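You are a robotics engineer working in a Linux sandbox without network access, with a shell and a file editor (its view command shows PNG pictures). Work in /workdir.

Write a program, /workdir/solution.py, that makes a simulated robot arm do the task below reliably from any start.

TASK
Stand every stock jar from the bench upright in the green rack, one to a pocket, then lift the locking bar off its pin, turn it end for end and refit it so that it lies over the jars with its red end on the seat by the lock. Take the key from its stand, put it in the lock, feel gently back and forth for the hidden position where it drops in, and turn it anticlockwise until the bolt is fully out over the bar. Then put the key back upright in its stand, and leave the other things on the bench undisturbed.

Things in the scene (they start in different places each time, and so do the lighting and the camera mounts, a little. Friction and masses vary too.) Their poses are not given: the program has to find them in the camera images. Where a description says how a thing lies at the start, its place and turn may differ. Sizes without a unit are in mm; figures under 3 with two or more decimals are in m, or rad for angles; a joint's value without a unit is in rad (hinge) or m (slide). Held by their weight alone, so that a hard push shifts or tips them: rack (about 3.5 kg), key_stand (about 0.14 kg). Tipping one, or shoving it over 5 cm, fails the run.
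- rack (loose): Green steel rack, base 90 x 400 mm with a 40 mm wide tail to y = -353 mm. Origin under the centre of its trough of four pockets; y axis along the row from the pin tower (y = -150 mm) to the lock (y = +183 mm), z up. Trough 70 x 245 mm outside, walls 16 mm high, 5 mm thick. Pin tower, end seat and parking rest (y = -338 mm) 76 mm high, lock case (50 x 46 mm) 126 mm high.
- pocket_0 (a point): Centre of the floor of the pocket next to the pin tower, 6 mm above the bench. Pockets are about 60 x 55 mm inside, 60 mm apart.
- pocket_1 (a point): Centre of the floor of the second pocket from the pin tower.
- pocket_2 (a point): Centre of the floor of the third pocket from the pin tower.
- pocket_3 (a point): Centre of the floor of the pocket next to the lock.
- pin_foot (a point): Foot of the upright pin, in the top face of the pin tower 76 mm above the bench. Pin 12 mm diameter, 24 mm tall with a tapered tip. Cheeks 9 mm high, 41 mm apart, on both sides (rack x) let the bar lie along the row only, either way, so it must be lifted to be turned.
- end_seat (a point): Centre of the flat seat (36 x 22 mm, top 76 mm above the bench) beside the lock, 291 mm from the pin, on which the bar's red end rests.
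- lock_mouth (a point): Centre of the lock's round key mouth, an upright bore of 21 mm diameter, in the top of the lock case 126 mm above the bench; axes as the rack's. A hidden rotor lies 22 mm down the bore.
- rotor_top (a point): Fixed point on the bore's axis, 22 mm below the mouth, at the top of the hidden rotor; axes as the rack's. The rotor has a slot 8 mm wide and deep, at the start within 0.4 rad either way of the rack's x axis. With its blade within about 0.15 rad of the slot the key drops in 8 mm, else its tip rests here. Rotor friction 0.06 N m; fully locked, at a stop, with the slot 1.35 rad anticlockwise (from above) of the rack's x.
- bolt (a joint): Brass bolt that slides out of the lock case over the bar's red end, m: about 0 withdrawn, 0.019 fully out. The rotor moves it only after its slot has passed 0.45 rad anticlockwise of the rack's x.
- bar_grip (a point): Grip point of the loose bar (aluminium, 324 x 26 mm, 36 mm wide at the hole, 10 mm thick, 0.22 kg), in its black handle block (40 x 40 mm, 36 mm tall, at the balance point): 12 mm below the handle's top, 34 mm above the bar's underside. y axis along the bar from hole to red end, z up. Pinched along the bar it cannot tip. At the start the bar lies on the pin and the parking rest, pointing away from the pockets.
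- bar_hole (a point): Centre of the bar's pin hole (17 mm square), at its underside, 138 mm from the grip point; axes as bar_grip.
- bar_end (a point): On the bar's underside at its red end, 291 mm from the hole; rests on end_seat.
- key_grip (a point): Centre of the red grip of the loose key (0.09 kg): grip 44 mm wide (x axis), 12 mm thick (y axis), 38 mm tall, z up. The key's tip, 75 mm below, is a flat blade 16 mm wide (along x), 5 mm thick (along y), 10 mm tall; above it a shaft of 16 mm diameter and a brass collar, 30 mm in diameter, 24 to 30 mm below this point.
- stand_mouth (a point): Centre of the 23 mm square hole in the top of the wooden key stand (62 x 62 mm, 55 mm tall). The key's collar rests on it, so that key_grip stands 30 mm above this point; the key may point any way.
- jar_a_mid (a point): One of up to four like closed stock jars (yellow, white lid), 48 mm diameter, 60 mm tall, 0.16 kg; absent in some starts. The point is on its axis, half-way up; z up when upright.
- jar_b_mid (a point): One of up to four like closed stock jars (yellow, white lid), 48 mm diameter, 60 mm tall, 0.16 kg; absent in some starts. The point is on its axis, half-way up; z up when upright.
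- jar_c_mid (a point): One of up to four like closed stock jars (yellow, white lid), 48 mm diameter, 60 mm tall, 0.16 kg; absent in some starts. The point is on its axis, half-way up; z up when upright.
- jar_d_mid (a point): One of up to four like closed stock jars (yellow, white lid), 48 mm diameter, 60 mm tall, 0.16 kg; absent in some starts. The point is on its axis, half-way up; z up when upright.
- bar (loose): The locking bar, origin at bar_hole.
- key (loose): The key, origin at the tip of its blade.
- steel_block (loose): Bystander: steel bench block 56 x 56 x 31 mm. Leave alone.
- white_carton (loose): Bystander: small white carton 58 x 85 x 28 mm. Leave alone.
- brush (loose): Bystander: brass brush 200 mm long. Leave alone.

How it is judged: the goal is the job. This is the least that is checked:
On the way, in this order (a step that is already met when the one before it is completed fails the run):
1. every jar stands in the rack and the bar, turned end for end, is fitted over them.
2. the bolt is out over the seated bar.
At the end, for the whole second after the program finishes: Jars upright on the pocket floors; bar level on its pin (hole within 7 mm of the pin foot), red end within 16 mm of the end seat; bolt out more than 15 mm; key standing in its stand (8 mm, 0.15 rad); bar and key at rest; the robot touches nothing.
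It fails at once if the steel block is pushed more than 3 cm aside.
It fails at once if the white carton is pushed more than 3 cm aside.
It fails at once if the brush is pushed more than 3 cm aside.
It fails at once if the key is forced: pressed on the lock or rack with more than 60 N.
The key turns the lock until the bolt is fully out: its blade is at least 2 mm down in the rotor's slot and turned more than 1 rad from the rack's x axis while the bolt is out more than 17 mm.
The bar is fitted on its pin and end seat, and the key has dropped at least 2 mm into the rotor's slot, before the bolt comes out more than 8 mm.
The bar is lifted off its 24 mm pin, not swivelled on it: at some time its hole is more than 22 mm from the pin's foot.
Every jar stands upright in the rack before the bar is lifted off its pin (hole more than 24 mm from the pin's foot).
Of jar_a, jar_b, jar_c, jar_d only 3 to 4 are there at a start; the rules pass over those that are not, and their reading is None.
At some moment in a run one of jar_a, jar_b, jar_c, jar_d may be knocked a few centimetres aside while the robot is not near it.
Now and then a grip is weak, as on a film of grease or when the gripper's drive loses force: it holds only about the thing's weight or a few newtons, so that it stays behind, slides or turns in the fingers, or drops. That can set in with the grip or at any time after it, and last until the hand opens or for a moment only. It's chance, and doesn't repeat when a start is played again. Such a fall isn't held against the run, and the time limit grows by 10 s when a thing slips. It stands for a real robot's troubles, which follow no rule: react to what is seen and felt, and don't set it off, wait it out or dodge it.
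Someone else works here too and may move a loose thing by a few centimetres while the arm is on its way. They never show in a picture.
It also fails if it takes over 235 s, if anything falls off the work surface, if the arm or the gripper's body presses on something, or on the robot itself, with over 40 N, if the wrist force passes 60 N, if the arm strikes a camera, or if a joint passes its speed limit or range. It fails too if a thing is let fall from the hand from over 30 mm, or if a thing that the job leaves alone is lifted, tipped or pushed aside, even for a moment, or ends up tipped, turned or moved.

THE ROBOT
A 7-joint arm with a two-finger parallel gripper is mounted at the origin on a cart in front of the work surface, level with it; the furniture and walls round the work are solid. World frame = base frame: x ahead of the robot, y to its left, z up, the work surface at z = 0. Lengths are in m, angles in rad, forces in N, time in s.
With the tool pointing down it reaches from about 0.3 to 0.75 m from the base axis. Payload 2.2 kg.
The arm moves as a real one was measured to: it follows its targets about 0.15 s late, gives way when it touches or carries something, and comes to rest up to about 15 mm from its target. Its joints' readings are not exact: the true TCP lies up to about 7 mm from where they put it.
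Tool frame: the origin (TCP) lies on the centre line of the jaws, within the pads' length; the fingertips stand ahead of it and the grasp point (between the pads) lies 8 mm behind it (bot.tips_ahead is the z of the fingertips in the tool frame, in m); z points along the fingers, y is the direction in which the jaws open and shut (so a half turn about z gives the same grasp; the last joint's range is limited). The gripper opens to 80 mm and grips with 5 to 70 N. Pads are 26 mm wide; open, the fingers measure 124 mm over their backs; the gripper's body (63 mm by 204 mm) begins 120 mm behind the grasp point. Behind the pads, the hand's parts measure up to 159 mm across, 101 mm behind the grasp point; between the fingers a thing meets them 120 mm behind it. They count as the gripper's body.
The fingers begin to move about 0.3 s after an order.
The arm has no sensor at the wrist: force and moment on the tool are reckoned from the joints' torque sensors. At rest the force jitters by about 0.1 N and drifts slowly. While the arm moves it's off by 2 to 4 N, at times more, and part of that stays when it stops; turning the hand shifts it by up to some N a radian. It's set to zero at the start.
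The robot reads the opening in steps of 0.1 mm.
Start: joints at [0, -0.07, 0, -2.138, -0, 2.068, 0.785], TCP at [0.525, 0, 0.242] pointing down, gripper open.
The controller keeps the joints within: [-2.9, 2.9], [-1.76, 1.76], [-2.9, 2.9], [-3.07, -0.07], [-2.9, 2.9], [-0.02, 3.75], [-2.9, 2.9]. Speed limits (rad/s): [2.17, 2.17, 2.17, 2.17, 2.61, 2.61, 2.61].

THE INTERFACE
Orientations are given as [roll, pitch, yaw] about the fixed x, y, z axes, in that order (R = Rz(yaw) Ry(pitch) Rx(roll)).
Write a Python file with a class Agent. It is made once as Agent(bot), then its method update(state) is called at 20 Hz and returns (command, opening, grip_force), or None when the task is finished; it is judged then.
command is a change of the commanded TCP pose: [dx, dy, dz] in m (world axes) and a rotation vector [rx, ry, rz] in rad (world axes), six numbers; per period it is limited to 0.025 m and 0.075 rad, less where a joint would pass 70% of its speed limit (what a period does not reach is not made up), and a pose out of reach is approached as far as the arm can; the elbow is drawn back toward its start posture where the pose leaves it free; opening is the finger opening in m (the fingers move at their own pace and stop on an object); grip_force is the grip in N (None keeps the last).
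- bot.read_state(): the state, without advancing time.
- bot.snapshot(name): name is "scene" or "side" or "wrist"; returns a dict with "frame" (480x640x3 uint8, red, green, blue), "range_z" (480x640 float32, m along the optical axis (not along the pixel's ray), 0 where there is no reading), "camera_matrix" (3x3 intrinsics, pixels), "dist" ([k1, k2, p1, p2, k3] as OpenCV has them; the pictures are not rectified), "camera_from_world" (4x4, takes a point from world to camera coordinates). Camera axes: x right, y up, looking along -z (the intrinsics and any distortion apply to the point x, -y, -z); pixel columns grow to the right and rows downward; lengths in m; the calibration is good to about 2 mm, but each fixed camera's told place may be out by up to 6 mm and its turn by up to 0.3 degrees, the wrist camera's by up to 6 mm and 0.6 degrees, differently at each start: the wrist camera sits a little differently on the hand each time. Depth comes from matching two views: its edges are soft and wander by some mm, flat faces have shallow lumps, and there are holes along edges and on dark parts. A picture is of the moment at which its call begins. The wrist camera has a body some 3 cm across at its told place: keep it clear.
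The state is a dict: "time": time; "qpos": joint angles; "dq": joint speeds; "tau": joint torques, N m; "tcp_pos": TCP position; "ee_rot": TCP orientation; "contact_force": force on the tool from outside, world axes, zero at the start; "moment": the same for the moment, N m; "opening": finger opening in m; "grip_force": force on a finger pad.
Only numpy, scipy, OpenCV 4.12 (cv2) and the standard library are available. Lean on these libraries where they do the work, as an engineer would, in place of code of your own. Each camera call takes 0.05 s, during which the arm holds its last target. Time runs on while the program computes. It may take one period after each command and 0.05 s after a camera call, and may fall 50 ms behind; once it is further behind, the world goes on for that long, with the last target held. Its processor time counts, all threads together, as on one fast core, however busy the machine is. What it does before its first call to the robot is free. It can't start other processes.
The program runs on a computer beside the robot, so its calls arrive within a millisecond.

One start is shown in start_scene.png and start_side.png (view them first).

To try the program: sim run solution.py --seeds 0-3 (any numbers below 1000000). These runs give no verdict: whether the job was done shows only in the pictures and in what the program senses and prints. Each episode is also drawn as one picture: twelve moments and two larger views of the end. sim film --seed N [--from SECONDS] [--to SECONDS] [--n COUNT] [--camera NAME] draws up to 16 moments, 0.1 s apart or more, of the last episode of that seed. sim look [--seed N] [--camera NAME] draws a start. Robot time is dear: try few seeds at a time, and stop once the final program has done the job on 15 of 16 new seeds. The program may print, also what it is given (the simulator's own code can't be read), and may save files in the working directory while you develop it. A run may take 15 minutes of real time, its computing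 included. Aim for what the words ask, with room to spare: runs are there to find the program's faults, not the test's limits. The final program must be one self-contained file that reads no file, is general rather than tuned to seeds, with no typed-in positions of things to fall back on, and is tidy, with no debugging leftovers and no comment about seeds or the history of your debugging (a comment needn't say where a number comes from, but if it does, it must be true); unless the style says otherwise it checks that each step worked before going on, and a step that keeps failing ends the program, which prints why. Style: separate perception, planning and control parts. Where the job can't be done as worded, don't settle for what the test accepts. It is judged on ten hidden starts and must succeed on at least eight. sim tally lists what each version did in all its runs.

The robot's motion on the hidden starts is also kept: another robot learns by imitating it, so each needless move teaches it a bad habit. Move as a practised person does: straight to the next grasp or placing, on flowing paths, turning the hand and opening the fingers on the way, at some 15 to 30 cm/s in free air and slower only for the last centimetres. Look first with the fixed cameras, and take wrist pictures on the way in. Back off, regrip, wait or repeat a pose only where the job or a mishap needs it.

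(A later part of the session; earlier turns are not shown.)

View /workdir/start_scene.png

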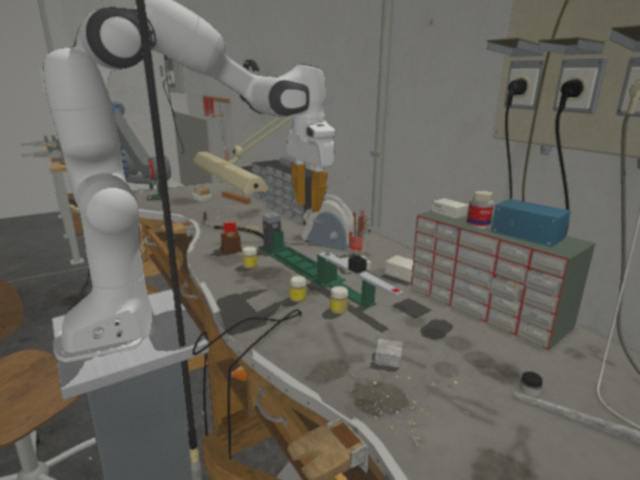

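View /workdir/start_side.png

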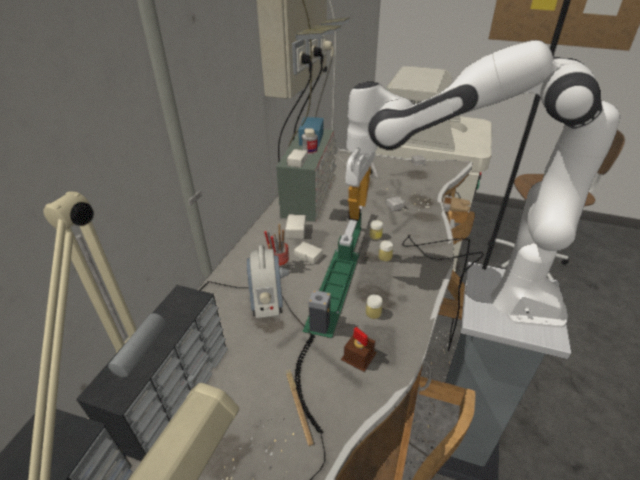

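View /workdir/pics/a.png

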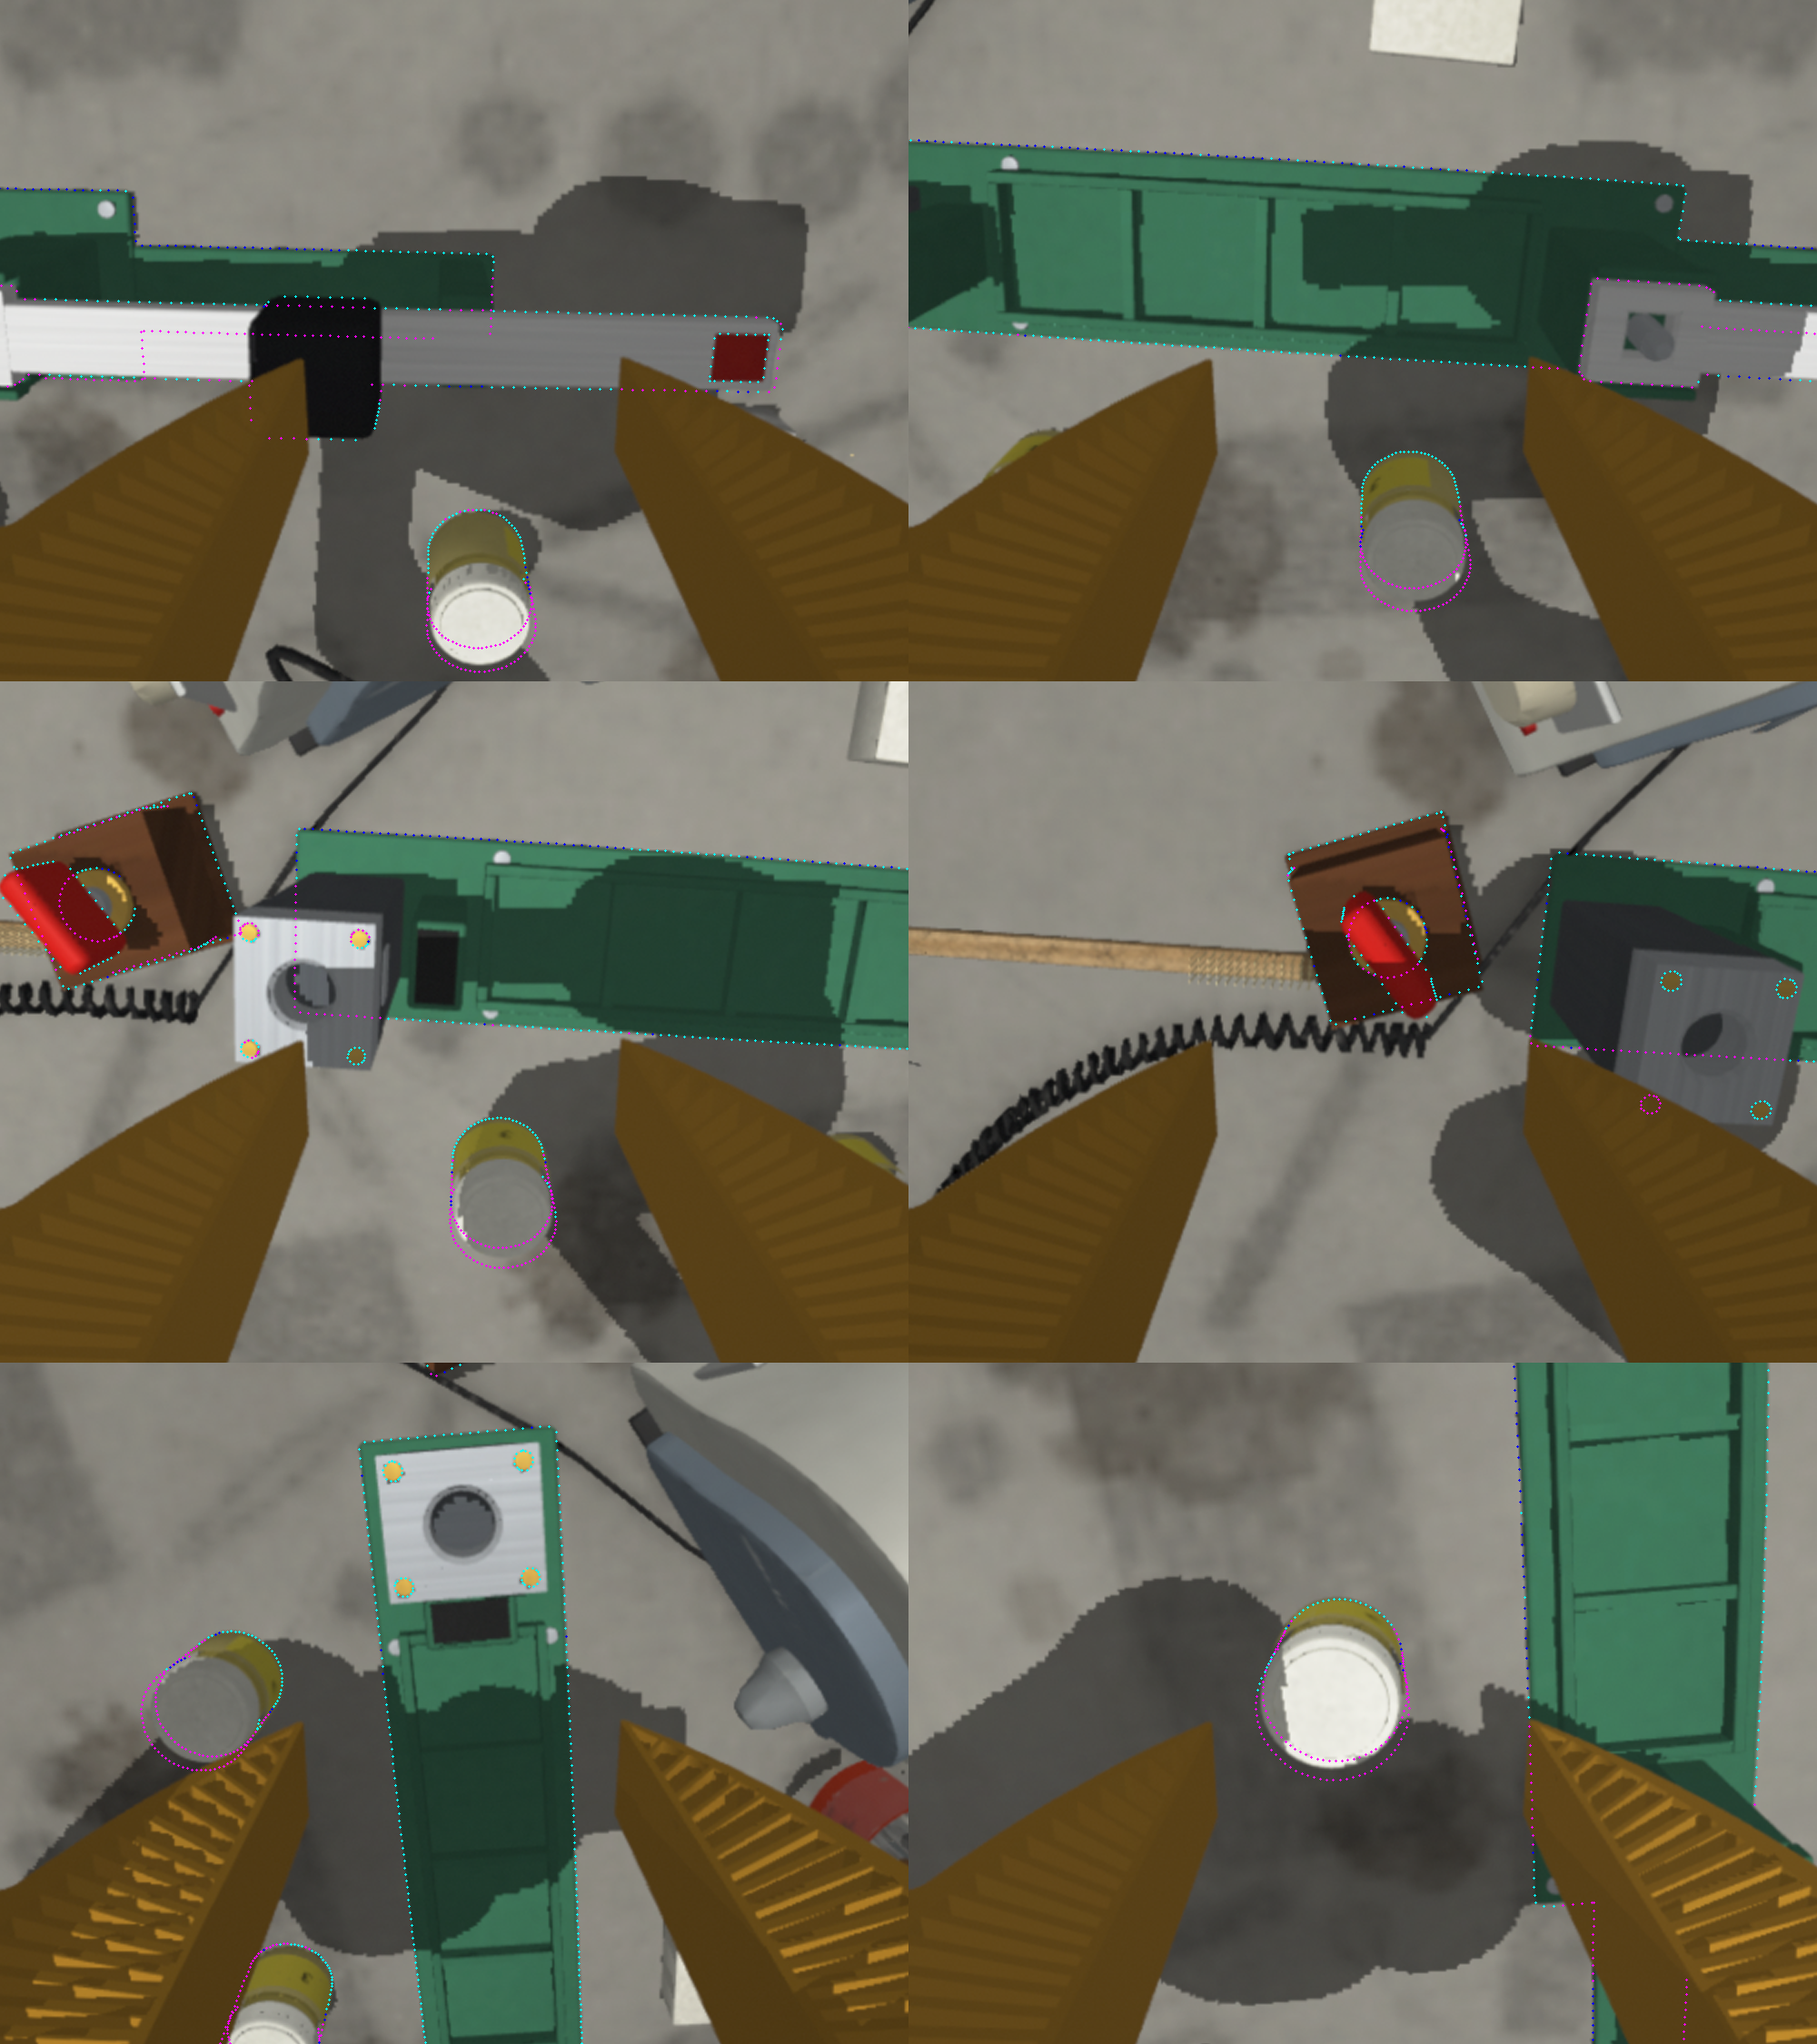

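```bash
cd /workdir; cat > dev/t2.py <<'E'
from pt import *
log,shots=pickle.load(open('data/explore.pkl','rb'))
b=Bot(); cal=Calibration(); cam=Cameras(b,cal); im=np.full((900,1400,3),255,np.uint8); z=[]
for i,s in enumerate(shots[:15]):
    b.load(s); v=cam.wrist()
    for j in ((.466,.007),(.473,.187),(.435,-.267)):
        p=v.near(j,.035,GREY,.0585)
        if len(p)>200 and np.ptp(p[:,:2],axis=0).min()>.036:
            c,r=cv2.minEnclosingCircle(p[:,:2].astype(np.float32)*1000); print(i,np.round(c,1),round(r,1)); c=np.array(c)/1000
            for col,bgr in ((YELLOW,(0,180,180)),(GREY,(100,100,100)),(BRASS|WOOD,(0,0,255))):
                for q in v.near(c,.03,col,0.001): im[int(880-q[2]*13000),int(np.hypot(*(q[:2]-c))*13000)]=bgr
    if i in (6,7,8,9):
        P=upright([.6155,.3605,0],.29)
        for q in apply(inverse(P),v.near((.6155,.3605),.06,WOOD,0.001)):
            im[int(880-q[2]*6000),int(450+abs(q[0])*6000)]=(0,0,200); im[int(880-q[2]*6000),int(750+abs(q[1])*6000)]=(0,0,200)
        P=upright([.6146,.3602,0],.63)
        for q in apply(inverse(P),v.near((.6155,.3605),.04,RED|BRASS,0.05)):
            im[int(880-q[2]*6000),int(1050+abs(q[0])*6000)%1400]=(0,0,200); im[int(880-q[2]*6000),int(1270+abs(q[1])*6000)%1400]=(0,0,200)
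for k in range(7): im[880-k*130,:400:3]=0; im[::3,k%4*130]=0
for x in (450,750,1050):
    for k in range(5): im[::3,x+k*60]=0
for k in range(12): im[880-k*60,450::3]=0
cv2.imwrite('pics/a.png',im)
E
OMP_NUM_THREADS=1 python3 dev/t2.py
```

View /workdir/pics/a.png

```text
0 [468.4   5.2] 20.6
0 [477.3 183.9] 19.8
0 [ 437.  -265.2] 19.6
2 [ 438.7 -267.2] 20.4
3 [ 438.4 -267.6] 20.9
4 [ 439.  -266.3] 21.1
5 [469.9   7. ] 20.2
6 [476.4 187.9] 20.4
9 [466.9   9.9] 20.4
9 [476.1 188.2] 21.5
11 [467.2   6.6] 20.8
12 [ 436.9 -264.9] 21.5
13 [467.    8.1] 20.9
14 [467.9   6.2] 21.3
14 [475.8 185.5] 21.6
```

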